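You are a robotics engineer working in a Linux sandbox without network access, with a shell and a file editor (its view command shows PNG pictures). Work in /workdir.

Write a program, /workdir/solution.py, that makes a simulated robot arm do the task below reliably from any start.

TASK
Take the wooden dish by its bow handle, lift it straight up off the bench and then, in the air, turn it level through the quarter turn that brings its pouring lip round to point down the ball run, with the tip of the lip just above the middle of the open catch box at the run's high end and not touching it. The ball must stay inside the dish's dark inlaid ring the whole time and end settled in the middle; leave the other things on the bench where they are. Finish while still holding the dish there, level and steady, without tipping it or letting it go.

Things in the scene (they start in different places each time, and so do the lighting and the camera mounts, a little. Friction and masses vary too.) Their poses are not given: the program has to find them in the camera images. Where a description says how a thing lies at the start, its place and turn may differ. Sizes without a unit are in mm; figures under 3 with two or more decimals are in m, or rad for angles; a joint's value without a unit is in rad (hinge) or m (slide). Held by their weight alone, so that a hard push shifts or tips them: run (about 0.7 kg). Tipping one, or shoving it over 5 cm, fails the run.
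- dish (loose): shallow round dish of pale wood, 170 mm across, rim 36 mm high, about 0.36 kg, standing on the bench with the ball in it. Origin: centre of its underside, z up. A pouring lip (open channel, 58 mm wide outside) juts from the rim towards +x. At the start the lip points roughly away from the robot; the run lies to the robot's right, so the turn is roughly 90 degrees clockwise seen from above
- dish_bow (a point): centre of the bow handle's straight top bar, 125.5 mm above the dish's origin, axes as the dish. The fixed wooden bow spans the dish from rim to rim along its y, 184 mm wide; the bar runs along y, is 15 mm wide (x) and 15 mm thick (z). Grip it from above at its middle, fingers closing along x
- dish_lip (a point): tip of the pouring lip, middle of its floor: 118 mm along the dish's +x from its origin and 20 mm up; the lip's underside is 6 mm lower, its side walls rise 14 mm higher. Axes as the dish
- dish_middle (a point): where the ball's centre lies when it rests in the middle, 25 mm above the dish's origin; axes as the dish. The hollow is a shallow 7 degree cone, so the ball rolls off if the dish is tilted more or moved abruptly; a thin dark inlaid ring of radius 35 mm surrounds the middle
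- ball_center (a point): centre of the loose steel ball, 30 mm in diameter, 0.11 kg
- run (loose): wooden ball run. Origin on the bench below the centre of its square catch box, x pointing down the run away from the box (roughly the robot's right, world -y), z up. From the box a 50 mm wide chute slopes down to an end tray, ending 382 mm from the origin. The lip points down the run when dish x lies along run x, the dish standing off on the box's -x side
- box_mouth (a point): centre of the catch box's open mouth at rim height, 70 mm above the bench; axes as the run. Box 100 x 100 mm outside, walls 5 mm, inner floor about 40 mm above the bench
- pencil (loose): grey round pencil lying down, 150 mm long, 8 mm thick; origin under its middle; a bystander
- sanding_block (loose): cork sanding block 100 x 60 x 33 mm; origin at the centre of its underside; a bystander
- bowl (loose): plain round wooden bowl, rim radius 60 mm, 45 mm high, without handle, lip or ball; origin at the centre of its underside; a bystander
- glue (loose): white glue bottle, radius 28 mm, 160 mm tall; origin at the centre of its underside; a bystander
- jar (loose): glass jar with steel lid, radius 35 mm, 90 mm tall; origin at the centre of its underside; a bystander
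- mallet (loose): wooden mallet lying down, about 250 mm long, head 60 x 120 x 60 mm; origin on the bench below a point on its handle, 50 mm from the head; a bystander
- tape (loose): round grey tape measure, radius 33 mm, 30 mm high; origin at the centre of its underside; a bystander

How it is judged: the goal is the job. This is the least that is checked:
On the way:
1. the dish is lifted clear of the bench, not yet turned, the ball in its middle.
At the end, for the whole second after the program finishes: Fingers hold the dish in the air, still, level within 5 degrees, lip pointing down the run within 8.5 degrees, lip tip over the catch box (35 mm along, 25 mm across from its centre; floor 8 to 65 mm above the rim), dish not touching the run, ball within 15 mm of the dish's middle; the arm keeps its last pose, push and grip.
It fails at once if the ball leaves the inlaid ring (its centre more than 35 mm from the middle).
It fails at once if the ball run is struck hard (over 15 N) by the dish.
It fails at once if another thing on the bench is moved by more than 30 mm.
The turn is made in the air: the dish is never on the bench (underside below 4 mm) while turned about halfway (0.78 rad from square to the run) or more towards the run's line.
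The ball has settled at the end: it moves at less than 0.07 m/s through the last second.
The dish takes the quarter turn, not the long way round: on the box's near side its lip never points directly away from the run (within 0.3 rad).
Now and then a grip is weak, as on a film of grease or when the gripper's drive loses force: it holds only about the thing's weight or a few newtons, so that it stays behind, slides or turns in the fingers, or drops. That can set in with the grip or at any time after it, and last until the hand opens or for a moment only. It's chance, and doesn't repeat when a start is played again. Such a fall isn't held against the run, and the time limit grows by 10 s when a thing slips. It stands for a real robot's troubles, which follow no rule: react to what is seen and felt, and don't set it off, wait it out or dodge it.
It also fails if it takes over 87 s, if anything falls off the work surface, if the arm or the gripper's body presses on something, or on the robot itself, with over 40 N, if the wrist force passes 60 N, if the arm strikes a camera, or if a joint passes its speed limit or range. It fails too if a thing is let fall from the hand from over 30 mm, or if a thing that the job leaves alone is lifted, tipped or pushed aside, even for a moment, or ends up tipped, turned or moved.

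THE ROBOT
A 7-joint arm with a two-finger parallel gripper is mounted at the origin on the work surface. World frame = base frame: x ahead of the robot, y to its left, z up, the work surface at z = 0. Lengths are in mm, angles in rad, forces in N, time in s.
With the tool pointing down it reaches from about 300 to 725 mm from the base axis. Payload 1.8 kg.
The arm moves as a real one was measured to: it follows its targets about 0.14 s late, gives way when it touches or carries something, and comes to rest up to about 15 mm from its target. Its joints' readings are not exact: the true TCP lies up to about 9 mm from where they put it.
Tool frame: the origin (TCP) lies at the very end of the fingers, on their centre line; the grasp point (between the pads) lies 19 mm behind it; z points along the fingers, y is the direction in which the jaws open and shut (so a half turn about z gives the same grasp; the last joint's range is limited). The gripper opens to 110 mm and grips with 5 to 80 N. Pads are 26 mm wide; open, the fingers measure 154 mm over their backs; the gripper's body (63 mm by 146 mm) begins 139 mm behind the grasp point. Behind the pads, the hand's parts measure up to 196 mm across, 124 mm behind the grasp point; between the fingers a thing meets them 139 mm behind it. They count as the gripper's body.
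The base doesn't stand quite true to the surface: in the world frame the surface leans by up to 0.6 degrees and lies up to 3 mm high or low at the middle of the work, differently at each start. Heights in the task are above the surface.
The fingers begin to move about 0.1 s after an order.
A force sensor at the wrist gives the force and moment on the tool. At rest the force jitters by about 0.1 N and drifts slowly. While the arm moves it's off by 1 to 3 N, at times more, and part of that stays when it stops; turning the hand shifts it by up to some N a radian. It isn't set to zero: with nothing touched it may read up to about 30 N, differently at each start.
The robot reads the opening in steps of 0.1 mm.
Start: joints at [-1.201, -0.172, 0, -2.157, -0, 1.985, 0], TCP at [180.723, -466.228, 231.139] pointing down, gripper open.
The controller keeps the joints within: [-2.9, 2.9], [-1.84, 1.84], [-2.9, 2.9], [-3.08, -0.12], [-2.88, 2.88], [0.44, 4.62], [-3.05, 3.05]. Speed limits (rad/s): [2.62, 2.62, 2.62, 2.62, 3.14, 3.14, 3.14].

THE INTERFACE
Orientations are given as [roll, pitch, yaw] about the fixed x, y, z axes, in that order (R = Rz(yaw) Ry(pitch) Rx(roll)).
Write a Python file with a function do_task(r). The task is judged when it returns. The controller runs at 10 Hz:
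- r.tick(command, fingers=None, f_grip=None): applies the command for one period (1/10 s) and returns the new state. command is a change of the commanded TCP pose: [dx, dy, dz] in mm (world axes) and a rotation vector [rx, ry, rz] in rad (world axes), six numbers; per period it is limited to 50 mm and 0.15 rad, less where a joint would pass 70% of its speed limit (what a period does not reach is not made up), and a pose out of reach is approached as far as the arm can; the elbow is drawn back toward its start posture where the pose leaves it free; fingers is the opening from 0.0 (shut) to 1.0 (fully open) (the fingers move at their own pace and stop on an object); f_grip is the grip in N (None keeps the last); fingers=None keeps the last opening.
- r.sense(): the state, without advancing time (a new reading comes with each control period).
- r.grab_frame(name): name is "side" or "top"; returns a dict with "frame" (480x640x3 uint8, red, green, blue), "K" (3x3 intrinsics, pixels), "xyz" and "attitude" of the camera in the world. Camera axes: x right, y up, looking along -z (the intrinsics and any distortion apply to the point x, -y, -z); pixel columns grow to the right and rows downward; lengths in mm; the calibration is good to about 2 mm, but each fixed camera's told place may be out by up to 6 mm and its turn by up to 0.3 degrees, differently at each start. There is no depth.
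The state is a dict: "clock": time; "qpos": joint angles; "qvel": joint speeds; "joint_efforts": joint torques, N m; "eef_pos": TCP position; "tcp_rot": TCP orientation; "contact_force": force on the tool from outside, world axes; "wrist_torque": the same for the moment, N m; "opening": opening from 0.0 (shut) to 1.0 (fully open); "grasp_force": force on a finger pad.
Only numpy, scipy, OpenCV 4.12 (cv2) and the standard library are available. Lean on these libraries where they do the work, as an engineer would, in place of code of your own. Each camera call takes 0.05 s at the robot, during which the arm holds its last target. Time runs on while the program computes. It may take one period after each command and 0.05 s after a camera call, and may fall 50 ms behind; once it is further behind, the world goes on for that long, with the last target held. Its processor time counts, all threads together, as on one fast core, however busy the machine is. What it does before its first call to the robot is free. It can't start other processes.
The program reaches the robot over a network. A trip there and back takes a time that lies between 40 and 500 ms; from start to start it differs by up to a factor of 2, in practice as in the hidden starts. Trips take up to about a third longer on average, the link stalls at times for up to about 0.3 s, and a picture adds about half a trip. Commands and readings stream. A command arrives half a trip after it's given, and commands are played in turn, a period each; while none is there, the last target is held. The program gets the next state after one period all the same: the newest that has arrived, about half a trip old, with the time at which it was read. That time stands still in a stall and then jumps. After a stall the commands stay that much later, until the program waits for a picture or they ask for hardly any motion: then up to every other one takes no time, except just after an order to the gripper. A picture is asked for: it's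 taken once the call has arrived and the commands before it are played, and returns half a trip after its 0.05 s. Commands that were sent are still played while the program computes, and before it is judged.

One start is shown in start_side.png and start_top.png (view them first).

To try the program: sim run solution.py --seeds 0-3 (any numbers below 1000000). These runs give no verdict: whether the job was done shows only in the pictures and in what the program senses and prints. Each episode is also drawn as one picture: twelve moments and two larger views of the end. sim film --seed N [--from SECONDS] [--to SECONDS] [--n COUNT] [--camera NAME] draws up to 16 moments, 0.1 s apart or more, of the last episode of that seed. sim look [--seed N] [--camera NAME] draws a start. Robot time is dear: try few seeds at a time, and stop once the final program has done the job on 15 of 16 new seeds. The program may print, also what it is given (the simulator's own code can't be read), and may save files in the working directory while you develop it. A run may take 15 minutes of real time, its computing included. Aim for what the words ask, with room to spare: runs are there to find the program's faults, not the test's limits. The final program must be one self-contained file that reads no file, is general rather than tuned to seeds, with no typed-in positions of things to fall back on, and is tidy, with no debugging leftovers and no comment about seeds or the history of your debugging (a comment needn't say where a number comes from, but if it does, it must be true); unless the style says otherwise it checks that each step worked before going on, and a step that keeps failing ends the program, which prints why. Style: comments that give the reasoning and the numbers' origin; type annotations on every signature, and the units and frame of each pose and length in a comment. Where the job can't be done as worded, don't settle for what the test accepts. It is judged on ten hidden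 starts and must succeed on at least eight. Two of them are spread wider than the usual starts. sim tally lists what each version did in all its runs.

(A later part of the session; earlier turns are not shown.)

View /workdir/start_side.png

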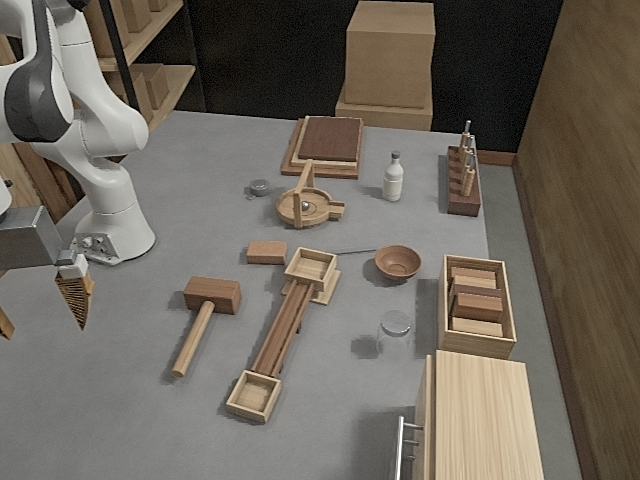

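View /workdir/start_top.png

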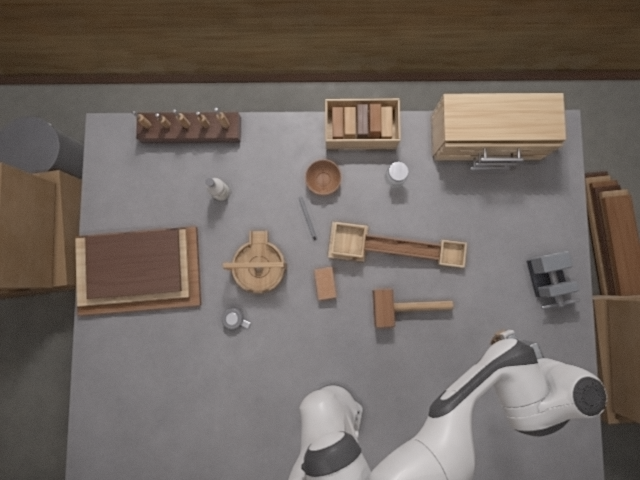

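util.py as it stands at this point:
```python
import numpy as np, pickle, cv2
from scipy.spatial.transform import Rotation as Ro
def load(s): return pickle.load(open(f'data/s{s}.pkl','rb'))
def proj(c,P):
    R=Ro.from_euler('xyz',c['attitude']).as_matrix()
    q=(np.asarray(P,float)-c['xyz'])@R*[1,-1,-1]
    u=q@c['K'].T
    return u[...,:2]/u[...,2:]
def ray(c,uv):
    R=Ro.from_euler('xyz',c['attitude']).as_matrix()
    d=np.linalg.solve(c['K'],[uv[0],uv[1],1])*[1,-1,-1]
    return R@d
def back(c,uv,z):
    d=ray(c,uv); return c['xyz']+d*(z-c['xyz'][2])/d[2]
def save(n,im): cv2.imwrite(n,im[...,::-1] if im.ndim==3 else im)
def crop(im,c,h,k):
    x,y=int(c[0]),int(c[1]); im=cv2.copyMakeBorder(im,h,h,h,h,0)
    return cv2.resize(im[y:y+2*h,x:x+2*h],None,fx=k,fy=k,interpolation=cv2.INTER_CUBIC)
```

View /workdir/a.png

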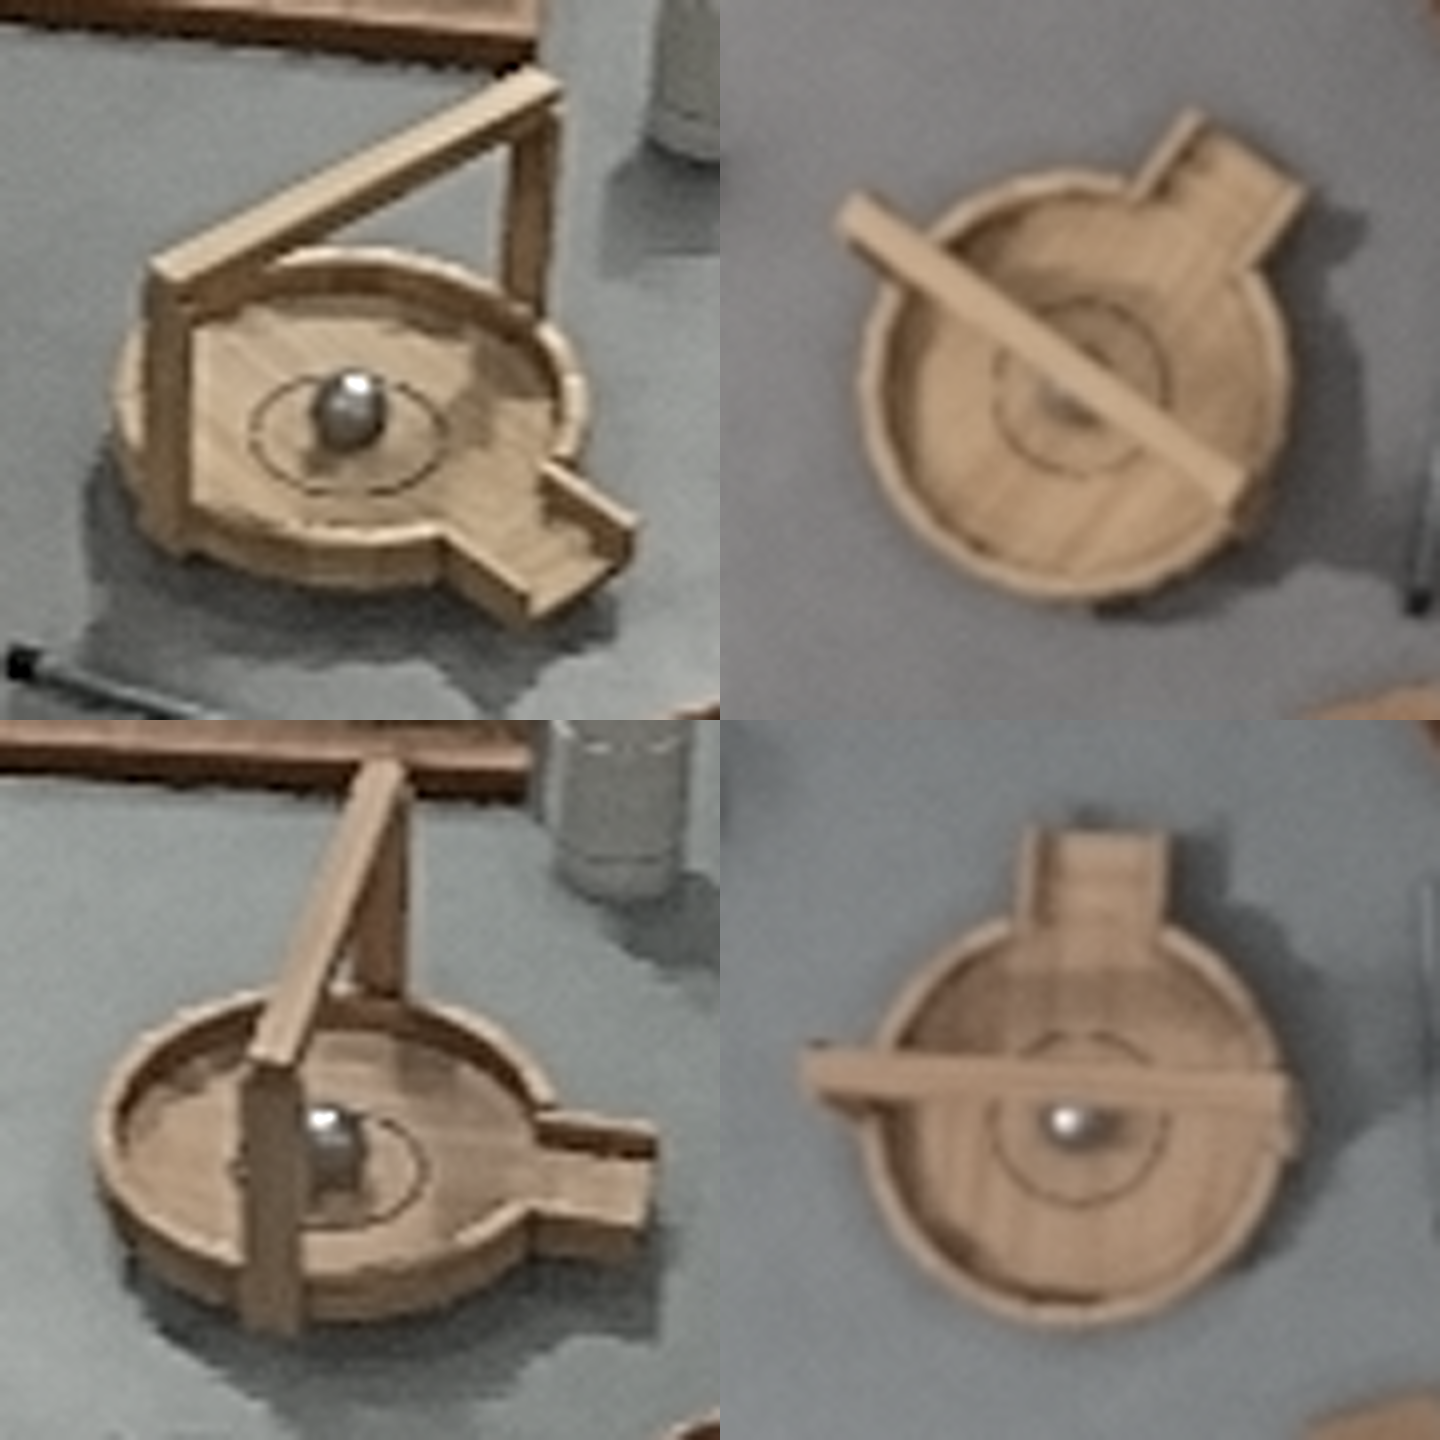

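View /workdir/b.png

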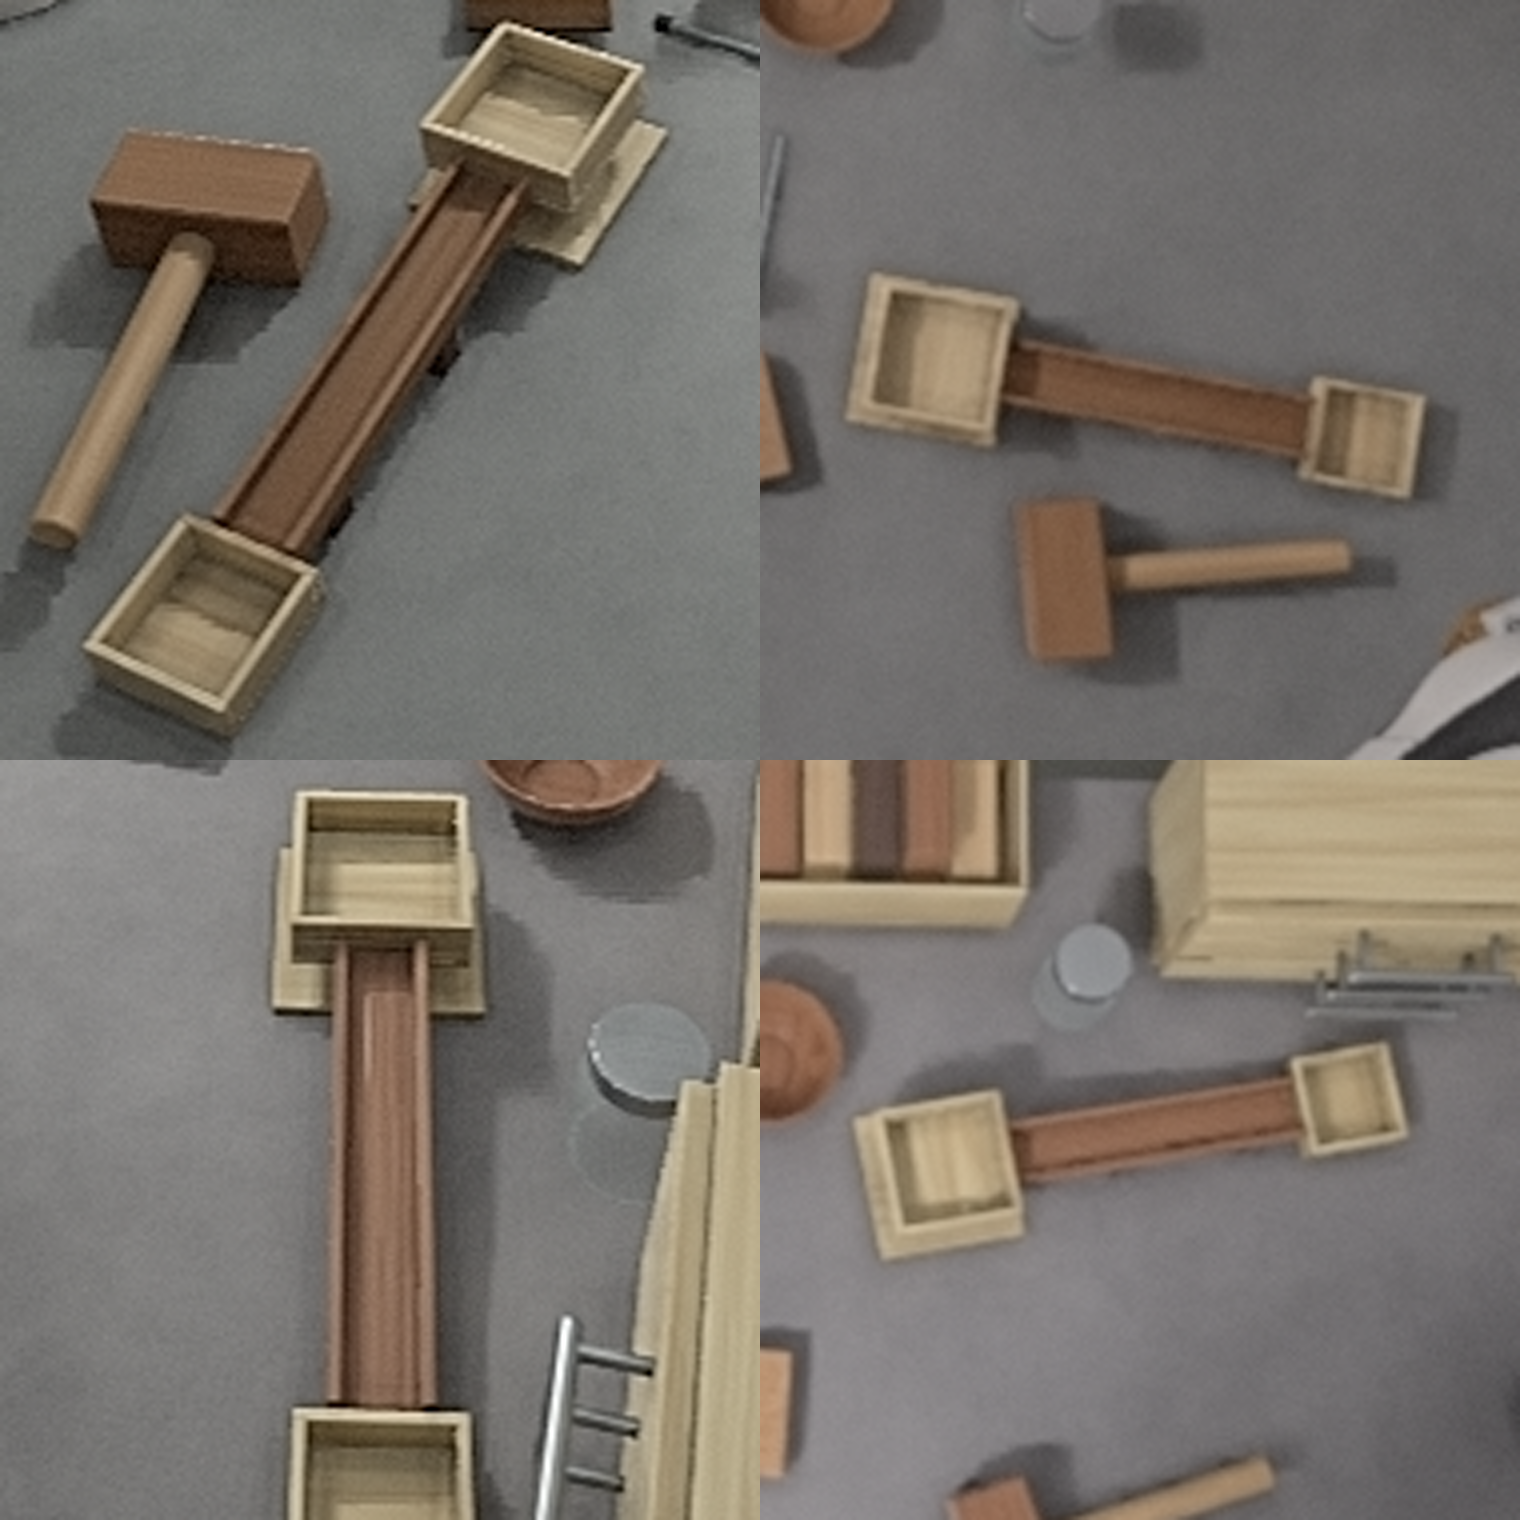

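```bash
cd /workdir; python3 -c "
from util import *
def f(s,n):
    im=load(s)[n][0]['frame'].astype(np.float32)
    w=(im[...,0]-im[...,2])/(im[...,0]+im[...,2]+20)
    print(s,n,np.median(w[150:400,150:450]))
    return np.clip(60+w*600,0,255).astype(np.uint8)
save('a.png',np.vstack([np.hstack([crop(f(2,'side'),(338,228),40,8),crop(f(2,'top'),(280,232),40,8)]),np.hstack([f(0,'side'),f(0,'top')]),np.hstack([f(1,'side'),f(1,'top')])]))
def tri(d,a,b):
    A=np.zeros((3,3));B=np.zeros(3)
    for c,uv in((d['side'][0],a),(d['top'][0],b)):
        v=ray(c,uv);v/=np.linalg.norm(v);M=np.eye(3)-np.outer(v,v);A+=M;B+=M@c['xyz']
    return np.linalg.solve(A,B).round(1)
d=load(2)
S=lambda x,y:(130+(x+.5)/4-.5,260+(y+.5)/4-.5);T=lambda x,y:(325+(x-760+.5)/4-.5,185+(y+.5)/4-.5)
for n,a,b in[('box',(643,65),(885,277)),('box',(571,180),(1020,297)),('box',(420,127),(1000,432)),('tray',(83,648),(1412,498)),('tray',(222,712),(1427,395)),('tray',(320,567),(1322,378)),('tray',(188,515),(1305,482))]: print(n,tri(d,S(*a),T(*b)))
for a in[(668,128),(580,264),(408,203)]: print(back(d['side'][0],S(*a),8))
"
```

View /workdir/a.png

```text
2 side 0.003921569
2 top 0.009259259
0 side -0.0030959751
0 top -0.015037594
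1 side 0.009009009
1 top 0.0039683166
box [496.8 -67.2  71. ]
box [ 482.  -170.7   72.2]
box [ 380.6 -152.8   72.2]
tray [ 330.  -476.4   26.4]
tray [ 409.6 -491.1   28.8]
tray [ 423.1 -410.4   27.4]
tray [ 342.5 -395.5   20.6]
[509.99153908 -56.1566147    8.        ]
[ 488.46351981 -177.24481467    8.        ]
[ 372.17173546 -156.50154616    8.        ]
```

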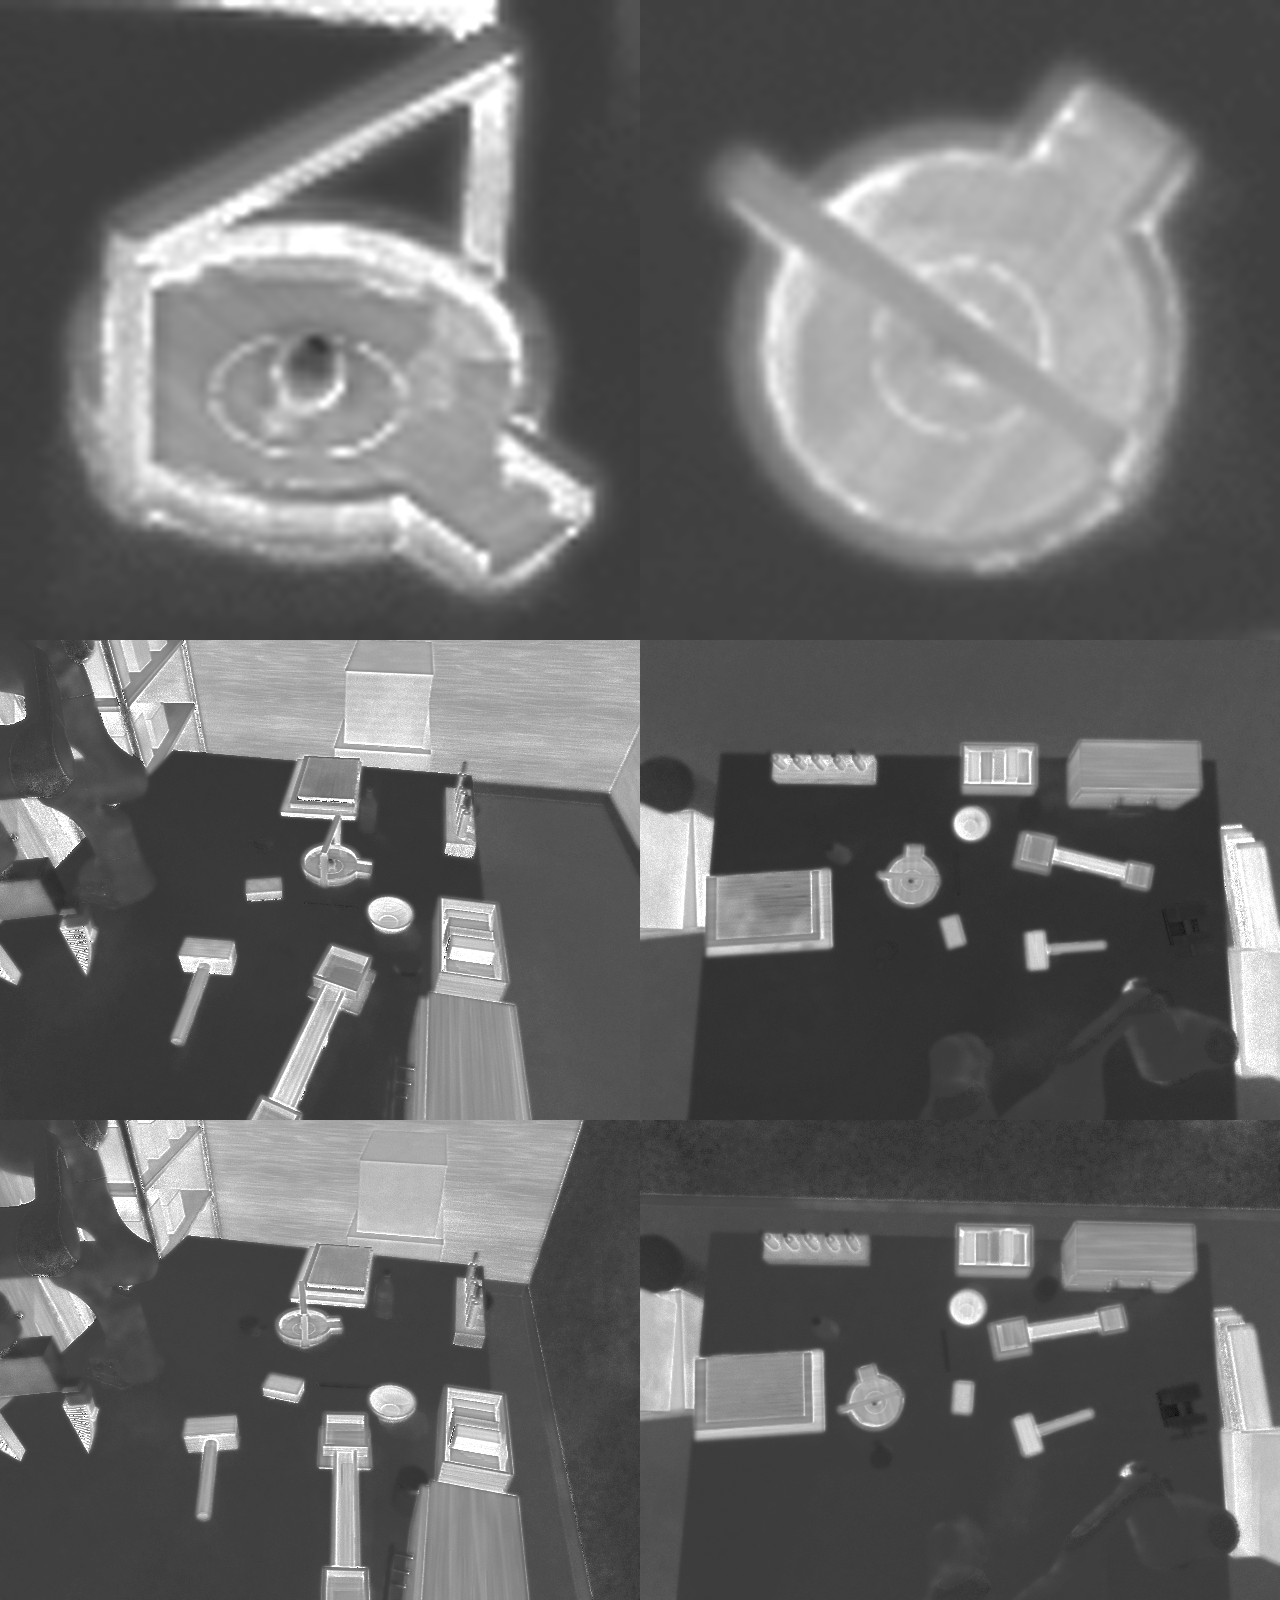

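```bash
cd /workdir; cat > vis.py <<'E'
from __future__ import annotations

from dataclasses import dataclass
from typing import Any, Callable, Optional, Sequence

import cv2
import numpy as np
from scipy.ndimage import map_coordinates
from scipy.optimize import minimize
from scipy.spatial.transform import Rotation

Array = np.ndarray
UP = np.array([0.0, 0.0, 1.0])


class Failure(Exception):
    """A step that cannot be made to work; the message says why."""


@dataclass(frozen=True)
class Pose:
    """A frame within a parent frame (the world, unless said otherwise)."""

    p: Array  # origin, mm, parent frame
    R: Rotation  # own axes -> parent axes

    def __mul__(self, other: Pose) -> Pose:
        return Pose(self.at(other.p), self.R * other.R)

    def inv(self) -> Pose:
        return Pose(-self.R.inv().apply(self.p), self.R.inv())

    def at(self, points: Array) -> Array:
        """Points in this frame (mm) -> parent frame (mm)."""
        return points @ self.R.as_matrix().T + self.p

    def shifted(self, by: Array) -> Pose:
        """The same pose moved by `by` (mm, parent axes)."""
        return Pose(self.p + by, self.R)

    @property
    def yaw(self) -> float:
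        """Heading of the x axis about the parent's z, rad."""
        x_axis = self.R.apply([1.0, 0.0, 0.0])
        return float(np.arctan2(x_axis[1], x_axis[0]))

    @property
    def tilt(self) -> float:
        """Angle between the z axis and the parent's, rad."""
        return float(np.arccos(np.clip(self.R.apply(UP)[2], -1.0, 1.0)))


def level(p: Sequence[float], yaw: float) -> Pose:
    """Upright pose at p (mm, parent frame) with the given heading (rad)."""
    return Pose(np.array(p, float), Rotation.from_euler("z", yaw))


def wrap(angle: float) -> float:
    return (angle + np.pi) % (2 * np.pi) - np.pi


class View:
    """One picture with its calibration."""

    def __init__(self, shot: dict[str, Array]) -> None:
        self.K = np.asarray(shot["K"], float)
        self.eye = np.asarray(shot["xyz"], float)  # mm, world
        self.axes = Rotation.from_euler("xyz", shot["attitude"]).as_matrix() * [1, -1, -1]
        rgb = shot["frame"].astype(np.float32)
        self.grey = cv2.cvtColor(rgb, cv2.COLOR_RGB2GRAY)
        self.warmth = rgb[..., 0] - rgb[..., 2]

    def project(self, points: Array) -> Array:
        h = (points - self.eye) @ self.axes @ self.K.T
        return h[..., :2] / h[..., 2:]

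    def rays(self, pixels: Array) -> Array:
        d = np.c_[pixels, np.ones(len(pixels))] @ np.linalg.inv(self.K).T @ self.axes.T
        return d / np.linalg.norm(d, axis=1, keepdims=True)

    def gradients(self, blur: float) -> Array:
        both = cv2.GaussianBlur(np.dstack([self.grey, self.warmth]), (0, 0), blur)
        return np.dstack([cv2.Sobel(both, -1, dx, 1 - dx, ksize=1, scale=0.5) for dx in (1, 0)])


def sample(image: Array, pixels: Array) -> Array:
    return cv2.remap(image, pixels.astype(np.float32).reshape(1, -1, 2), None, cv2.INTER_LINEAR)[0]


BACKGROUND, WALL, TOP = 0, 1, 2
Block = tuple[Pose, Array]


def block(x: tuple[float, float], y: tuple[float, float], z: tuple[float, float], frame: Pose = level((0, 0, 0), 0)) -> Block:
    limits = np.array([x, y, z], float)
    return Pose(frame.at(limits.mean(1)), frame.R), np.ptp(limits, axis=1) / 2


class Shape:
    def __init__(self, blocks: list[Block], fillers: Sequence[Block] = ()) -> None:
        solid = [*blocks, *fillers]
        self.centres = np.array([pose.p for pose, _ in solid])
        self.axes = np.array([pose.R.as_matrix() for pose, _ in solid])
        self.halves = np.array([half for _, half in solid])
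        points, tangents = [], []
        for pose, half in blocks:
            for axis in range(3):
                count = int(half[axis] / 4)
                for signs in ((0, 1, 1), (0, 1, -1), (0, -1, 1), (0, -1, -1)):
                    for i in range(count):
                        unit = np.roll(np.array(signs, float), axis)
                        unit[axis] = (2 * i + 1) / count - 1
                        points.append(pose.at(unit * half))
                        tangents.append(pose.R.as_matrix()[:, axis])
        self.points, self.tangents = np.array(points), np.array(tangents)

    def cast(self, eye: Array, rays: Array) -> tuple[Array, Array]:
        start = np.einsum("bi,bij->bj", eye - self.centres, self.axes)[:, :, None]
        inverse = 1 / (self.axes.transpose(0, 2, 1) @ rays.T + 1e-12)
        middle, reach = -start * inverse, self.halves[:, :, None] * np.abs(inverse)
        entries = middle - reach
        entry = entries.max(1)
        entry[entry > (middle + reach).min(1)] = np.inf
        first, index = entry.argmin(0), np.arange(len(rays))
        depth = entry[first, index]
        face = np.where(entries[first, :, index].argmax(1) == 2, TOP, WALL)
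        return np.where(np.isfinite(depth), face, BACKGROUND), depth


class Edges:
    def __init__(self, shape: Shape, view: View, pose: Pose) -> None:
        pixels = view.project(pose.at(shape.points))
        along = view.project(pose.at(shape.points + shape.tangents)) - pixels
        length = np.linalg.norm(along, axis=1)
        normals = along[:, ::-1] * [1, -1] / length[:, None]
        eye = pose.inv().at(view.eye)
        (ahead, depth_a), (behind, depth_b) = (
            shape.cast(eye, pose.R.inv().apply(view.rays(pixels + side * normals))) for side in (0.5, -0.5))
        hidden = np.minimum(depth_a, depth_b) < np.linalg.norm(shape.points - eye, axis=1) - 4
        inside = np.all((pixels > 3) & (pixels < np.array(view.grey.shape[::-1]) - 4), axis=1)
        keep = (ahead != behind) & ~hidden & inside
        ahead, behind = ahead[keep], behind[keep]
        self.points, self.normals, self.weights = shape.points[keep], normals[keep], length[keep]
        self.outline = (ahead == BACKGROUND) | (behind == BACKGROUND)
        self.normals *= np.sign(ahead - behind)[:, None]

    def support(self, gradients: Array, pixels: Array) -> float:
        g = sample(gradients, pixels)
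        grey, warmth = (g[:, :2] * self.normals[:, :1] + g[:, 2:] * self.normals[:, 1:]).T
        score = np.where(self.outline, 0.5 * np.tanh(np.abs(grey) / 20) + 0.7 * np.tanh(warmth / 10), np.tanh(grey / 20))
        return float(np.average(score, weights=self.weights))


def fit(shape: Shape, view: View, guess: Pose, spread: Sequence[float], blurs=(2.0, 1.0, 0.6)) -> tuple[Pose, float]:
    spread = np.array(spread, float)
    free = spread > 0
    unit = np.array([3, 3, 3, 0.03, 0.03, 0.03])[free]

    def posed(x: Array) -> Pose:
        change = np.zeros(6)
        change[free] = x * unit
        return Pose(guess.p + change[:3], Rotation.from_rotvec(change[3:]) * guess.R)

    def cost(x: Array, edges: Edges, gradients: Array) -> float:
        return 0.002 * np.sum((x * unit / spread[free]) ** 2) - edges.support(gradients, view.project(posed(x).at(edges.points)))

    x = np.zeros(free.sum())
    for blur in blurs:
        edges, gradients = Edges(shape, view, posed(x)), view.gradients(blur)
        x = minimize(cost, x, (edges, gradients), method="Powell", options={"xtol": 0.03, "ftol": 3e-4}).x if False else minimize(cost, x, (edges, gradients), method="Nelder-Mead", options={"initial_simplex": np.vstack([x, x + blur * np.eye(len(x))]), "xatol": 0.04, "fatol": 1e-3}).x
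    return posed(x), edges.support(gradients, view.project(posed(x).at(edges.points)))


def dish_shape(r=85, w=6, z0=10, pw=10, pt=10, pz=10, lw=5) -> Shape:
    rim = [block((r - w, r), (-11.2, 11.2), (z0, 36), level((0, 0, 0), a)) for a in np.radians(np.linspace(26, 334, 22))]
    floor = [block((-80, 80), (-21, 21), (z0, 20), level((0, 0, 0), a)) for a in np.radians(np.arange(0, 180, 30))]
    lip = [block((78, 118), (-29, 29), (14, 20))]
    bow = [block((-7.5, 7.5), (-92, 92), (118, 133))]
    for s in (1, -1):
        lip.append(block((78, 118), ((29 - lw) * s, 29 * s), (14, 34)))
        bow.append(block((-pw, pw), ((92 - pt) * s, 92 * s), (pz, 126)))
    return Shape(rim + lip + bow, floor)


def open_box(x: float, half: float, bottom: float, floor: float, rim: float) -> list[Block]:
    walls = [block((half - 5, half), (-half, half), (bottom, rim), level((x, 0, 0), k * np.pi / 2)) for k in range(4)]
    return [*walls, block((x - half + 5, x + half - 5), (5 - half, half - 5), (bottom, floor))]


def run_shape(ph=60, pz=8, bb=35, th=42, tz=30, tf=6, cz=40, sl=0.1, cw=12, px=60) -> Shape:
    slope = Pose(np.array([50.0, 0, cz]), Rotation.from_euler("y", sl))
    chute = [block((0, 250), (-20, 20), (-5, 0), slope)] + [block((0, 250), (20 * s, 25 * s), (-5, cw), slope) for s in (1, -1)]
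    return Shape([block((-px, px), (-ph, ph), (0, pz)), *open_box(0, 50, bb, 40, 70), *chute, *open_box(382 - th, th, 0, tf, tz)])


CELL = 4.0


def candidates(shape: Shape, top: View, count: int) -> list[Pose]:
    xs, ys = np.arange(100, 1000, CELL), np.arange(-850, 700, CELL)
    plane = np.stack(np.meshgrid(xs, ys, [30.0]), -1)[:, :, 0]
    tint = top.warmth / (cv2.GaussianBlur(top.grey, (0, 0), 1.5) + 10)
    tint = cv2.remap(tint, top.project(plane).astype(np.float32), None, cv2.INTER_LINEAR)
    wood = np.clip((tint - np.percentile(tint, 30) - 0.06) / 0.12, 0, 1).astype(np.float32)
    middle = (shape.points.min(0) + shape.points.max(0)) / 2 * [1, 1, 0]
    half = int(np.linalg.norm((shape.points - middle)[:, :2], axis=1).max() / CELL) + 7
    ticks = np.arange(-half, half + 1) * CELL
    cells = np.stack(np.meshgrid(ticks, ticks, [0.0]), -1).reshape(-1, 3)
    faces, _ = shape.cast(middle + 1e5 * UP, cells / 1e5 - UP)
    plan = (faces != BACKGROUND).reshape(len(ticks), -1).astype(np.float32)
    margin = cv2.dilate(plan, cv2.getStructuringElement(cv2.MORPH_ELLIPSE, (11, 11))) - plan
    template = plan / plan.sum() - margin / margin.sum()
    found = []
    for degrees in range(-180, 180, 4):
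        turned = cv2.warpAffine(template, cv2.getRotationMatrix2D((half, half), -degrees, 1), template.shape)
        _, score, _, (i, j) = cv2.minMaxLoc(cv2.filter2D(wood, -1, turned, borderType=cv2.BORDER_CONSTANT))
        found.append((score, level((xs[i], ys[j], 0), np.radians(degrees)) * level(-middle, 0)))
    best: list[Pose] = []
    for sc, pose in sorted(found, key=lambda item: -item[0]):
        if all(np.linalg.norm(pose.p - b.p) > 40 or abs(wrap(pose.yaw - b.yaw)) > 0.4 for b in best):
            best.append(pose)
    return best[:count]
E
cat >> util.py <<'E'
def overlay(shot,shape,pose,h,k):
    import vis
    v=vis.View(shot); e=vis.Edges(shape,v,pose); px=v.project(pose.at(e.points)); c=((px.min(0)+px.max(0))/2).astype(int)
    im=crop(shot['frame'],c,h,k)
    for p,o in zip(px,e.outline):
        q=(p-c+h+.5)*k-.5; cv2.circle(im,(int(round(q[0])),int(round(q[1]))),1,(0,255,0) if o else (255,0,0),-1)
    return im
E
cat > t1.py <<'E'
from util import *; from vis import *; import time
cv2.setNumThreads(1)
for nm,sh,h,k in(('a',dish_shape(),45,5),('b',run_shape(),100,3)):
    rows=[]
    for s in range(4):
        d=load(s); top,side=View(d['top'][0]),View(d['side'][0]); t=time.time()
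        c=candidates(sh,top,3); t1=time.time()
        f=[fit(sh,top,p,(20,20,0,0,0,.3)) for p in c]; p,sc=max(f,key=lambda a:a[1]);t2=time.time()
        q,sq=fit(sh,side,p,(20,20,0,0,0,.3),(3,2,1,.6))
        q6,s6=fit(sh,side,q,(10,10,10,.1,.1,.1))
        print(s,np.round([a[1] for a in f],2),p.p.round(1),round(p.yaw,3),(q.p-p.p).round(1),round(q.yaw-p.yaw,3),round(sq,2),'6d',(q6.p-q.p).round(1),(q6.R*q.R.inv()).as_rotvec(degrees=True).round(1),'t',round(t1-t,2),round(t2-t1,2))
        rows.append(np.vstack([overlay(d['top'][0],sh,p,h,k),overlay(d['side'][0],sh,q,h,k)]))
    save(nm+'.png',np.hstack(rows))
E
OMP_NUM_THREADS=1 python3 t1.py
```

View /workdir/a.png

View /workdir/b.png

```text
0 [0.6  0.14 0.38] [549.9 178.5   0. ] -0.047 [-3.7 -0.7  0. ] -0.0 0.74 6d [-1.3  3.6 -3.2] [-1.5  0.4  0.1] t 0.58 0.19
1 [0.83 0.47 0.14] [416.2 278.4   0. ] 0.309 [ 3.2 -9.4  0. ] -0.011 0.76 6d [-1.2  2.4 -4.4] [-1.8  0.   0. ] t 0.6 0.16
2 [0.24 0.77 0.33] [562.5 178.3   0. ] -0.629 [2.9 3.7 0. ] -0.005 0.83 6d [ 0.4  0.4 -2.3] [-0.9 -0.6  0. ] t 0.61 0.16
3 [0.73 0.43 0.33] [370.  277.1   0. ] 0.006 [ 9.9 -5.7  0. ] 0.001 0.72 6d [ -6.   15.  -11.6] [-1.9  0.1  0.4] t 0.64 0.2
0 [0.38 0.17 0.14] [ 647.  -224.5    0. ] -1.787 [-1.8 -4.7  0. ] 0.008 0.65 6d [1.9 1.3 1.6] [ 1.3 -1.2 -0.6] t 0.84 0.19
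1 [0.48 0.22 0.25] [ 629.7 -148.1    0. ] -1.374 [  5.6 -17.4   0. ] -0.001 0.74 6d [-1.   1.9 -0.1] [1.3 1.  0.1] t 0.65 0.16
2 [0.63 0.27 0.19] [ 435.9 -105.3    0. ] -1.756 [ 3.1 -3.5  0. ] 0.003 0.56 6d [-0.4  6.9 -4.4] [ 1.7 -1.2 -0.5] t 0.74 0.18
3 [0.57 0.34 0.22] [476.5 -78.3   0. ] -1.537 [ 6.7 -1.3  0. ] 0.005 0.51 6d [-1.7  5.5 -6.3] [ 0.3 -0.  -0.2] t 0.7 0.18
```

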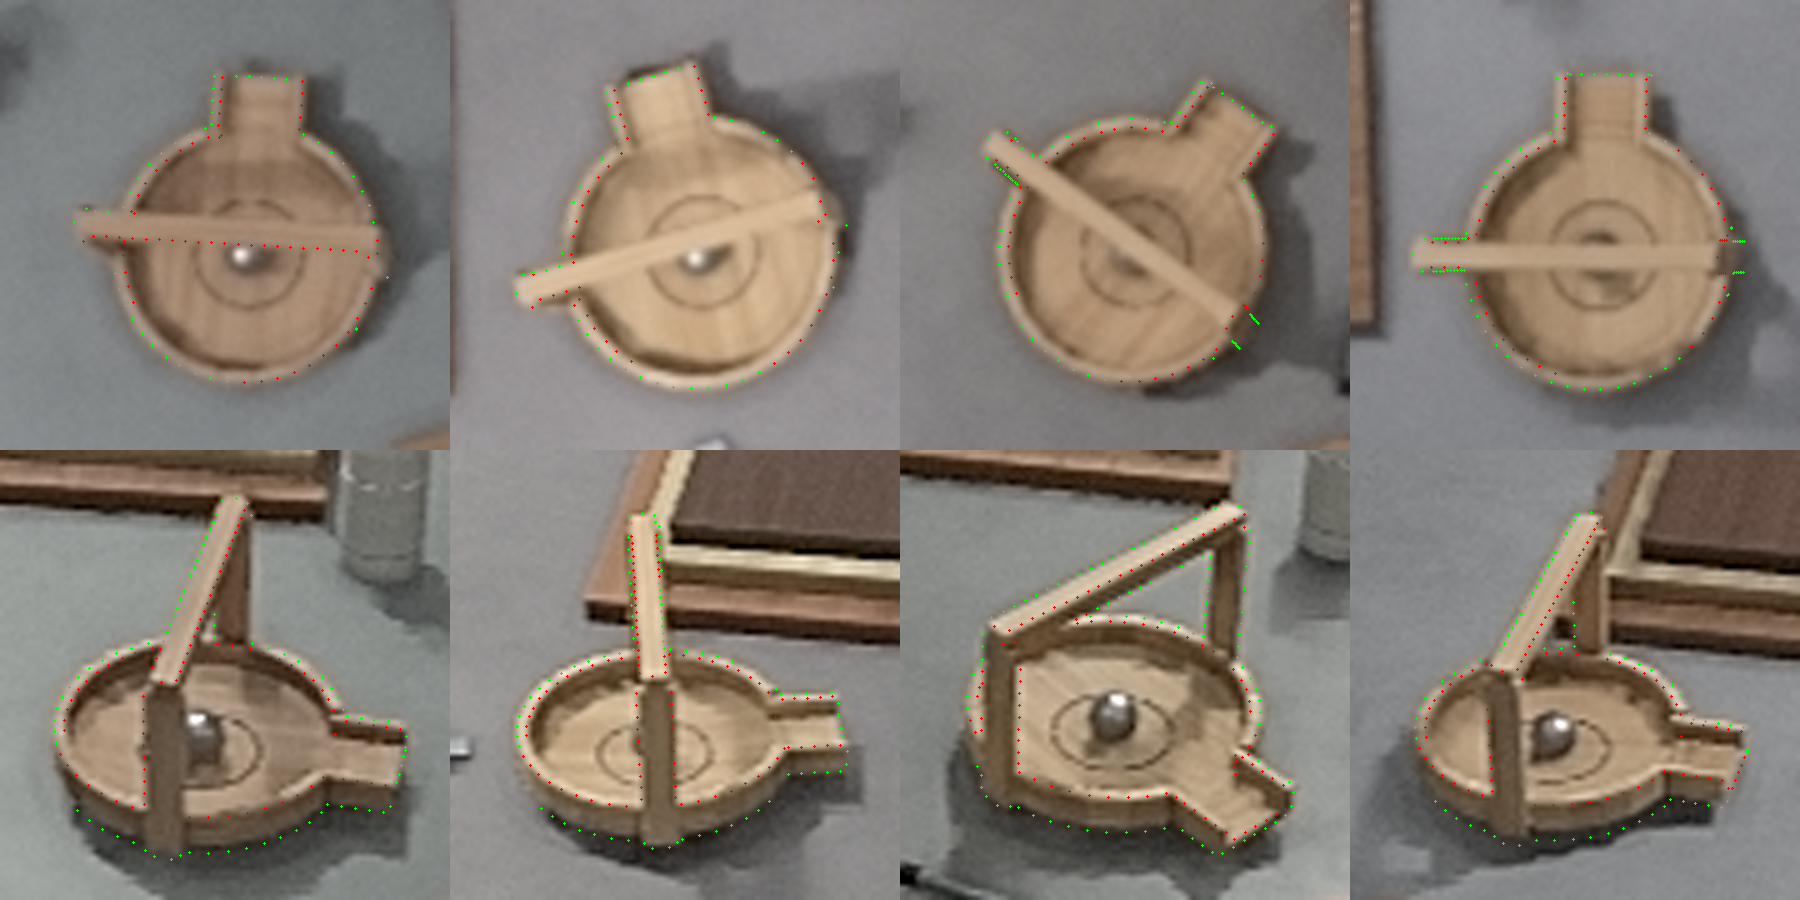

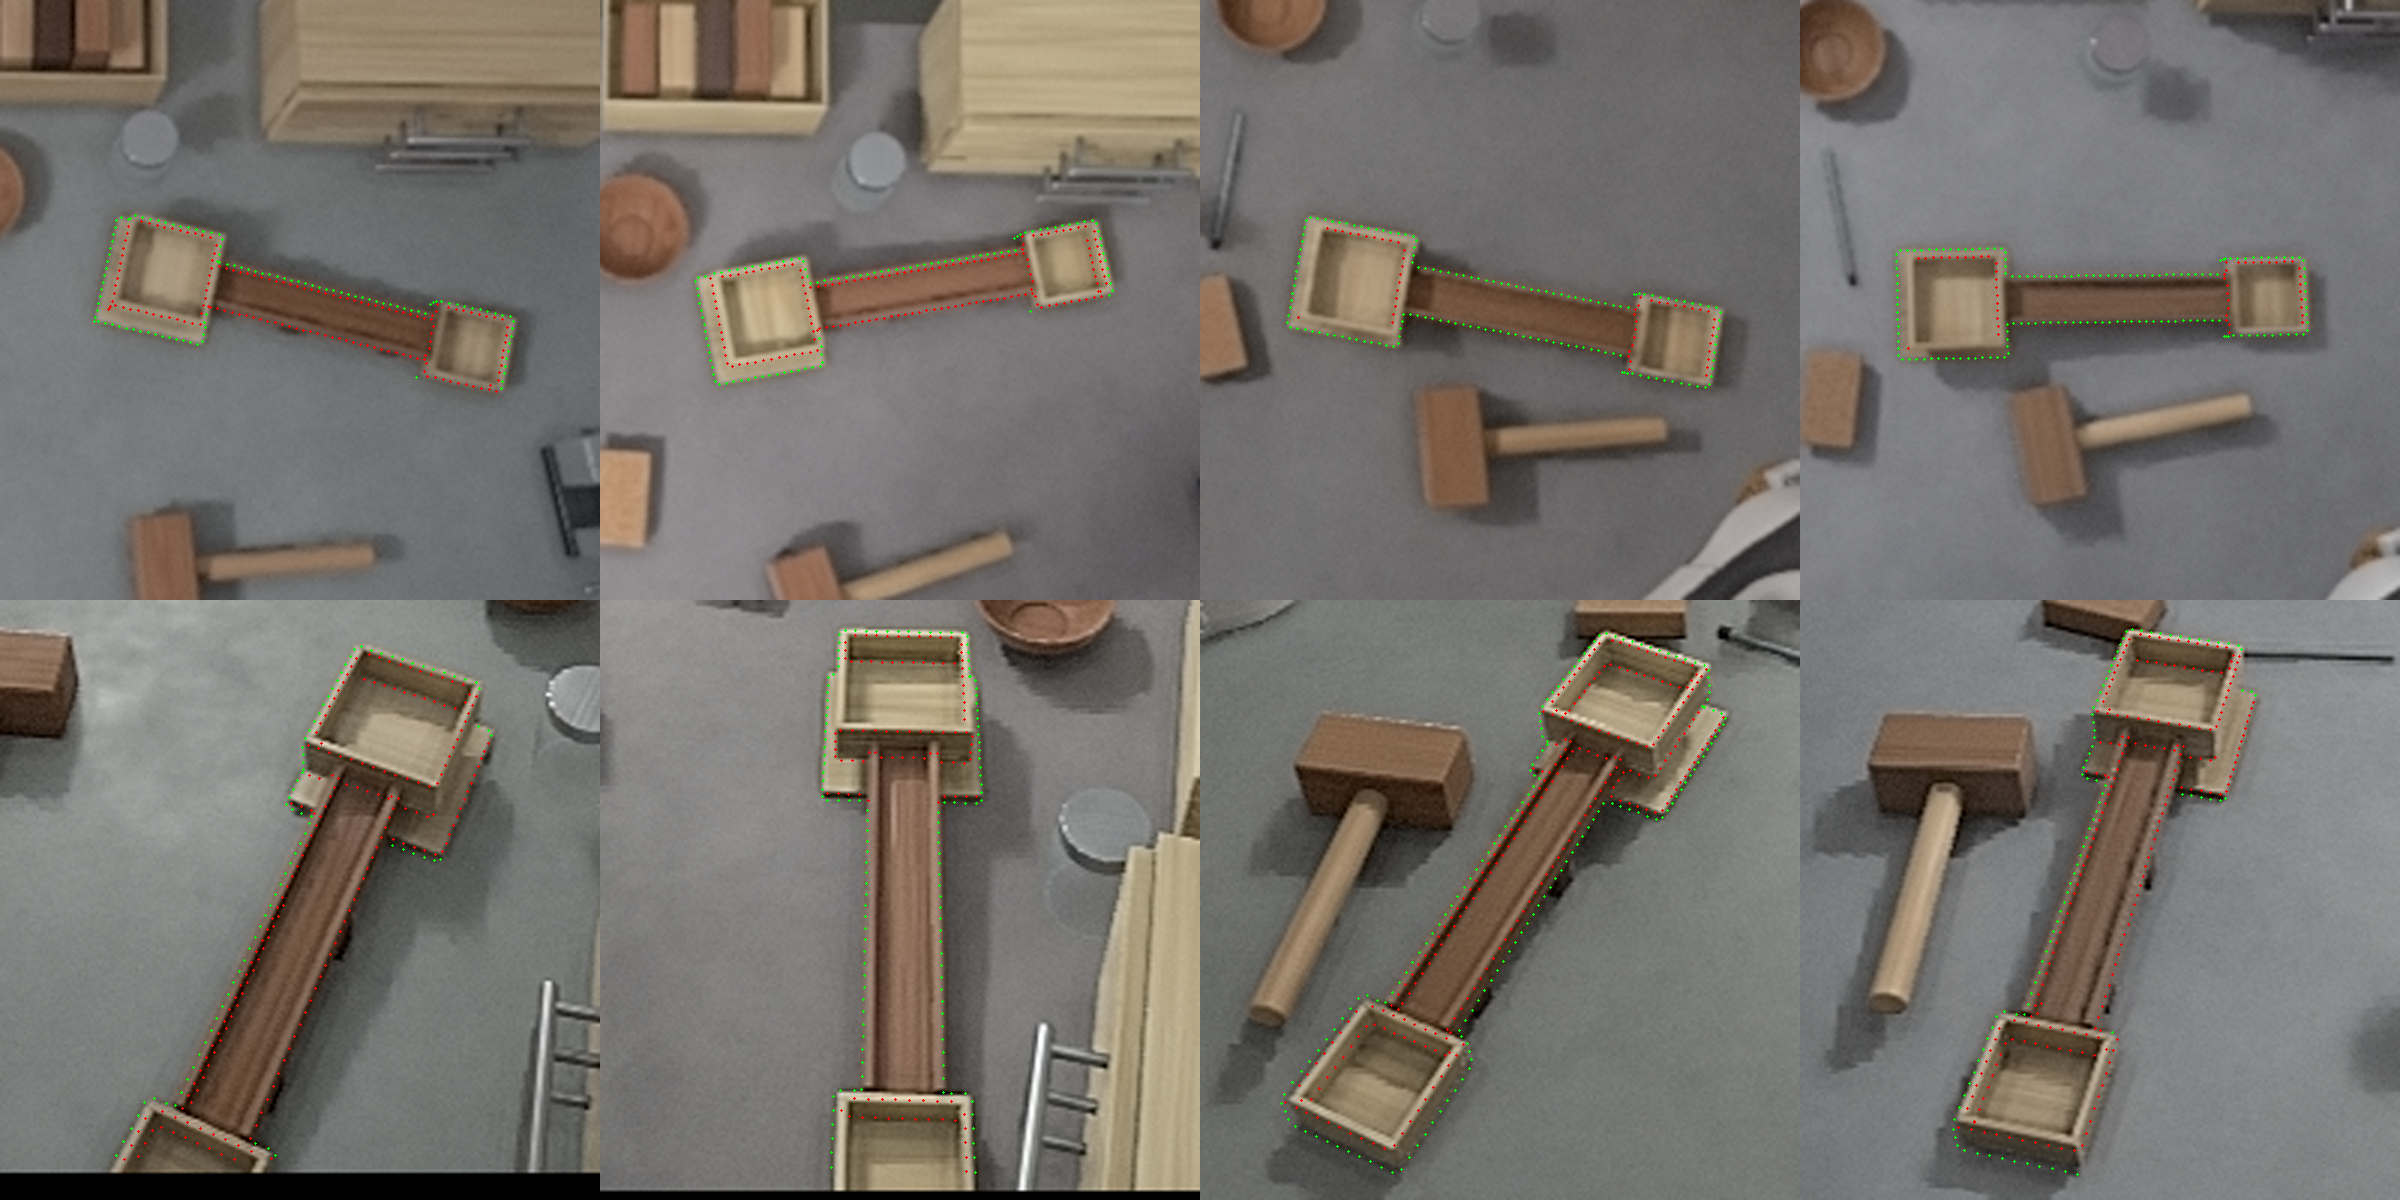

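```bash
cd /workdir; python3 - <<'E'
s=open('vis.py').read()
s=s.replace("""        (ahead, depth_a), (behind, depth_b) = (
            shape.cast(eye, pose.R.inv().apply(view.rays(pixels + side * normals))) for side in (0.5, -0.5))
        hidden = np.minimum(depth_a, depth_b) < np.linalg.norm(shape.points - eye, axis=1) - 4
""","""        (ahead, _), (_, depth), (behind, _) = (
            shape.cast(eye, pose.R.inv().apply(view.rays(pixels + side * normals))) for side in (0.8, 0, -0.8))
        hidden = depth < np.linalg.norm(shape.points - eye, axis=1) - 1
""")
open('vis.py','w').write(s)
E
cat > t2.py <<'E'
from util import *; from vis import *; import sys
cv2.setNumThreads(1)
mk,P={'d':(dish_shape,dict(r=85,w=6,z0=13,pw=10,pt=10,pz=12,lw=5)),'r':(run_shape,dict(ph=60,px=60,pz=8,bb=35,th=41,tz=30,tf=6,cz=38,sl=.1,cw=12))}[sys.argv[1]]
V=[];sh=mk(**P)
for s in range(4):
    d=load(s); top,side=View(d['top'][0]),View(d['side'][0])
    p,_=max([fit(sh,top,p,(20,20,0,0,0,.3)) for p in candidates(sh,top,3)],key=lambda a:a[1])
    V+=[(top,p),(side,fit(sh,side,p,(20,20,0,0,0,.3),(3,2,1,.6))[0])]
def sc(P):
    sh=mk(**P); return np.mean([fit(sh,v,p,(20,20,3,0,0,.3),(.6,))[1] for v,p in V])
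for it in range(2):
  for k in P:
    vals=P[k]+np.arange(-3,4)*(.01 if k=='sl' else 1)
    r=[sc({**P,k:v}) for v in vals]; P[k]=float(vals[np.argmax(r)]); print(k,P[k],np.round(r,3))
print(P)
E
export OMP_NUM_THREADS=1; python3 t2.py d > d.txt & python3 t2.py r; wait; cat d.txt
```

```text
ph 60.0 [0.538 0.544 0.548 0.549 0.545 0.541 0.535]
px 59.0 [0.545 0.547 0.549 0.549 0.545 0.539 0.531]
pz 8.0 [0.546 0.548 0.549 0.549 0.549 0.549 0.547]
bb 35.0 [0.547 0.549 0.549 0.549 0.549 0.548 0.546]
th 40.0 [0.539 0.554 0.561 0.549 0.534 0.509 0.496]
tz 29.0 [0.565 0.566 0.567 0.561 0.559 0.557 0.555]
tf 6.0 [0.566 0.565 0.564 0.567 0.565 0.564 0.562]
cz 41.0 [0.546 0.555 0.561 0.567 0.569 0.57  0.573]
sl 0.09000000000000001 [0.569 0.571 0.573 0.573 0.567 0.564 0.557]
cw 14.0 [0.572 0.575 0.575 0.573 0.573 0.576 0.572]
ph 60.0 [0.568 0.572 0.576 0.576 0.572 0.569 0.563]
px 60.0 [0.571 0.573 0.575 0.576 0.577 0.574 0.569]
pz 9.0 [0.573 0.575 0.576 0.577 0.577 0.576 0.575]
bb 34.0 [0.575 0.577 0.577 0.577 0.576 0.576 0.576]
th 40.0 [0.527 0.528 0.566 0.577 0.567 0.549 0.527]
tz 29.0 [0.566 0.573 0.576 0.577 0.574 0.575 0.575]
tf 3.0 [0.578 0.576 0.575 0.577 0.575 0.574 0.572]
cz 40.0 [0.576 0.577 0.578 0.578 0.576 0.575 0.573]
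sl 0.1 [0.567 0.572 0.576 0.578 0.578 0.573 0.568]
cw 14.0 [0.575 0.572 0.575 0.578 0.575 0.573 0.57 ]
{'ph': 60.0, 'px': 60.0, 'pz': 9.0, 'bb': 34.0, 'th': 40.0, 'tz': 29.0, 'tf': 3.0, 'cz': 40.0, 'sl': 0.1, 'cw': 14.0}
r 85.0 [0.744 0.764 0.776 0.778 0.77  0.736 0.664]
w 7.0 [0.693 0.743 0.768 0.778 0.783 0.775 0.775]
z0 13.0 [0.772 0.777 0.78  0.783 0.767 0.771 0.777]
pw 9.0 [0.777 0.782 0.783 0.783 0.78  0.759 0.749]
pt 12.0 [0.778 0.776 0.78  0.783 0.782 0.784 0.782]
pz 14.0 [0.782 0.783 0.783 0.784 0.783 0.784 0.784]
lw 6.0 [0.773 0.778 0.778 0.784 0.785 0.783 0.78 ]
r 85.0 [0.744 0.765 0.777 0.785 0.782 0.766 0.729]
w 7.0 [0.742 0.769 0.781 0.785 0.783 0.78  0.774]
z0 13.0 [0.776 0.78  0.783 0.785 0.769 0.774 0.78 ]
pw 9.0 [0.77  0.778 0.782 0.785 0.784 0.78  0.758]
pt 12.0 [0.781 0.785 0.784 0.785 0.783 0.78  0.78 ]
pz 16.0 [0.784 0.785 0.785 0.785 0.784 0.785 0.785]
lw 6.0 [0.778 0.779 0.784 0.785 0.784 0.781 0.778]
{'r': 85.0, 'w': 7.0, 'z0': 13.0, 'pw': 9.0, 'pt': 12.0, 'pz': 16.0, 'lw': 6.0}
```

```bash
cd /workdir; sed -i 's/r=85, w=6, z0=10, pw=10, pt=10, pz=10, lw=5/r=85, w=6.5, z0=13, pw=9, pt=12, pz=14, lw=6/; s/ph=60, pz=8, bb=35, th=42, tz=30, tf=6, cz=40, sl=0.1, cw=12/ph=60, pz=8, bb=35, th=40, tz=29, tf=5, cz=40, sl=0.1, cw=14/' vis.py
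cat vis.py > exp.py; cat >> exp.py <<'E'
import pickle
DISH,RUN=dish_shape(),run_shape()
def do_task(r):
    log=[];shots={}
    s=r.sense(); cmd=[Pose(np.array(s['eef_pos']),Rotation.from_euler('xyz',s['tcp_rot']))]
    def step(t,**k):
        s=r.tick(np.r_[t.p-cmd[0].p,(t.R*cmd[0].R.inv()).as_rotvec()],**k); cmd[0]=t
        log.append(dict(s,cp=t.p,cr=t.R.as_rotvec())); return s
    def move(g,T,**k):
        a=cmd[0]; rv=(g.R*a.R.inv()).as_rotvec(); n=int(T*10)
        for i in range(1,n+1):
            u=i/n;u=u**3*(10-15*u+6*u*u); step(Pose(a.p+u*(g.p-a.p),Rotation.from_rotvec(u*rv)*a.R),**k)
    def hold(n,**k):
        for i in range(n): step(cmd[0],**k)
    def snap(n):
        shots[n]=dict(side=r.grab_frame('side'),top=r.grab_frame('top'),s=r.sense(),i=len(log)); return View(shots[n]['top']),View(shots[n]['side'])
    def fix(g):
        s=r.sense(); move(Pose(cmd[0].p+g.p-s['eef_pos'],g.R*Rotation.from_euler('xyz',s['tcp_rot']).inv()*cmd[0].R),.5); hold(8)
    top,side=snap('start'); P=[]
    for sh in DISH,RUN:
        p,_=max([fit(sh,top,p,(20,20,0,0,0,.3)) for p in candidates(sh,top,3)],key=lambda a:a[1])
        q=fit(sh,side,p,(20,20,0,0,0,.3),(3,2,1,.6))[0]; P.append(level((p.p+q.p)/2,p.yaw))
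    dish,run=P
    G=Pose(np.array([0,0,125.5-19]),Rotation.from_euler('xyz',[np.pi,0,np.pi/2]))
    g=dish*G
    move(g.shifted(UP*110),4); move(g.shifted(UP*45),1.2,fingers=.14); hold(8);fix(g.shifted(UP*45)); snap('hover')
    hold(8,fingers=.55)
    move(g,1.2);hold(8);fix(g);fix(g); snap('down')
    for f in np.linspace(.55,.05,25): step(cmd[0],fingers=f,f_grip=50)
    hold(10,fingers=0); snap('closed')
    move(cmd[0].shifted(UP*100),2.5);hold(10);snap('lift')
    e=run*level((-118,0,100),0)*G
    move(e,5);hold(10);fix(e);snap('end')
    pickle.dump((log,shots),open('/workdir/data/e_%.0f.pkl'%top.eye[0],'wb'))
E
sim run exp.py --seeds 1-2; ls data
```

```text
seed 1: ran (32.5 s, 0.75 s of it while the program computed)
  peaks (forces smoothed over 0.04 s; joint_speed as a share of its limit): {'wrist_N': 4.62, 'joint_speed': 0.33}
seed 2: ran (34.25 s, 1.07 s of it while the program computed)
  peaks (forces smoothed over 0.04 s; joint_speed as a share of its limit): {'wrist_N': 5.18, 'joint_speed': 0.23}
seed 1 drawn, picture: /workdir/pics/film_6_1.png
seed 2 drawn, picture: /workdir/pics/film_6_2.png
2 run
e_361.pkl
e_379.pkl
s0.pkl
s1.pkl
s2.pkl
s3.pkl
```

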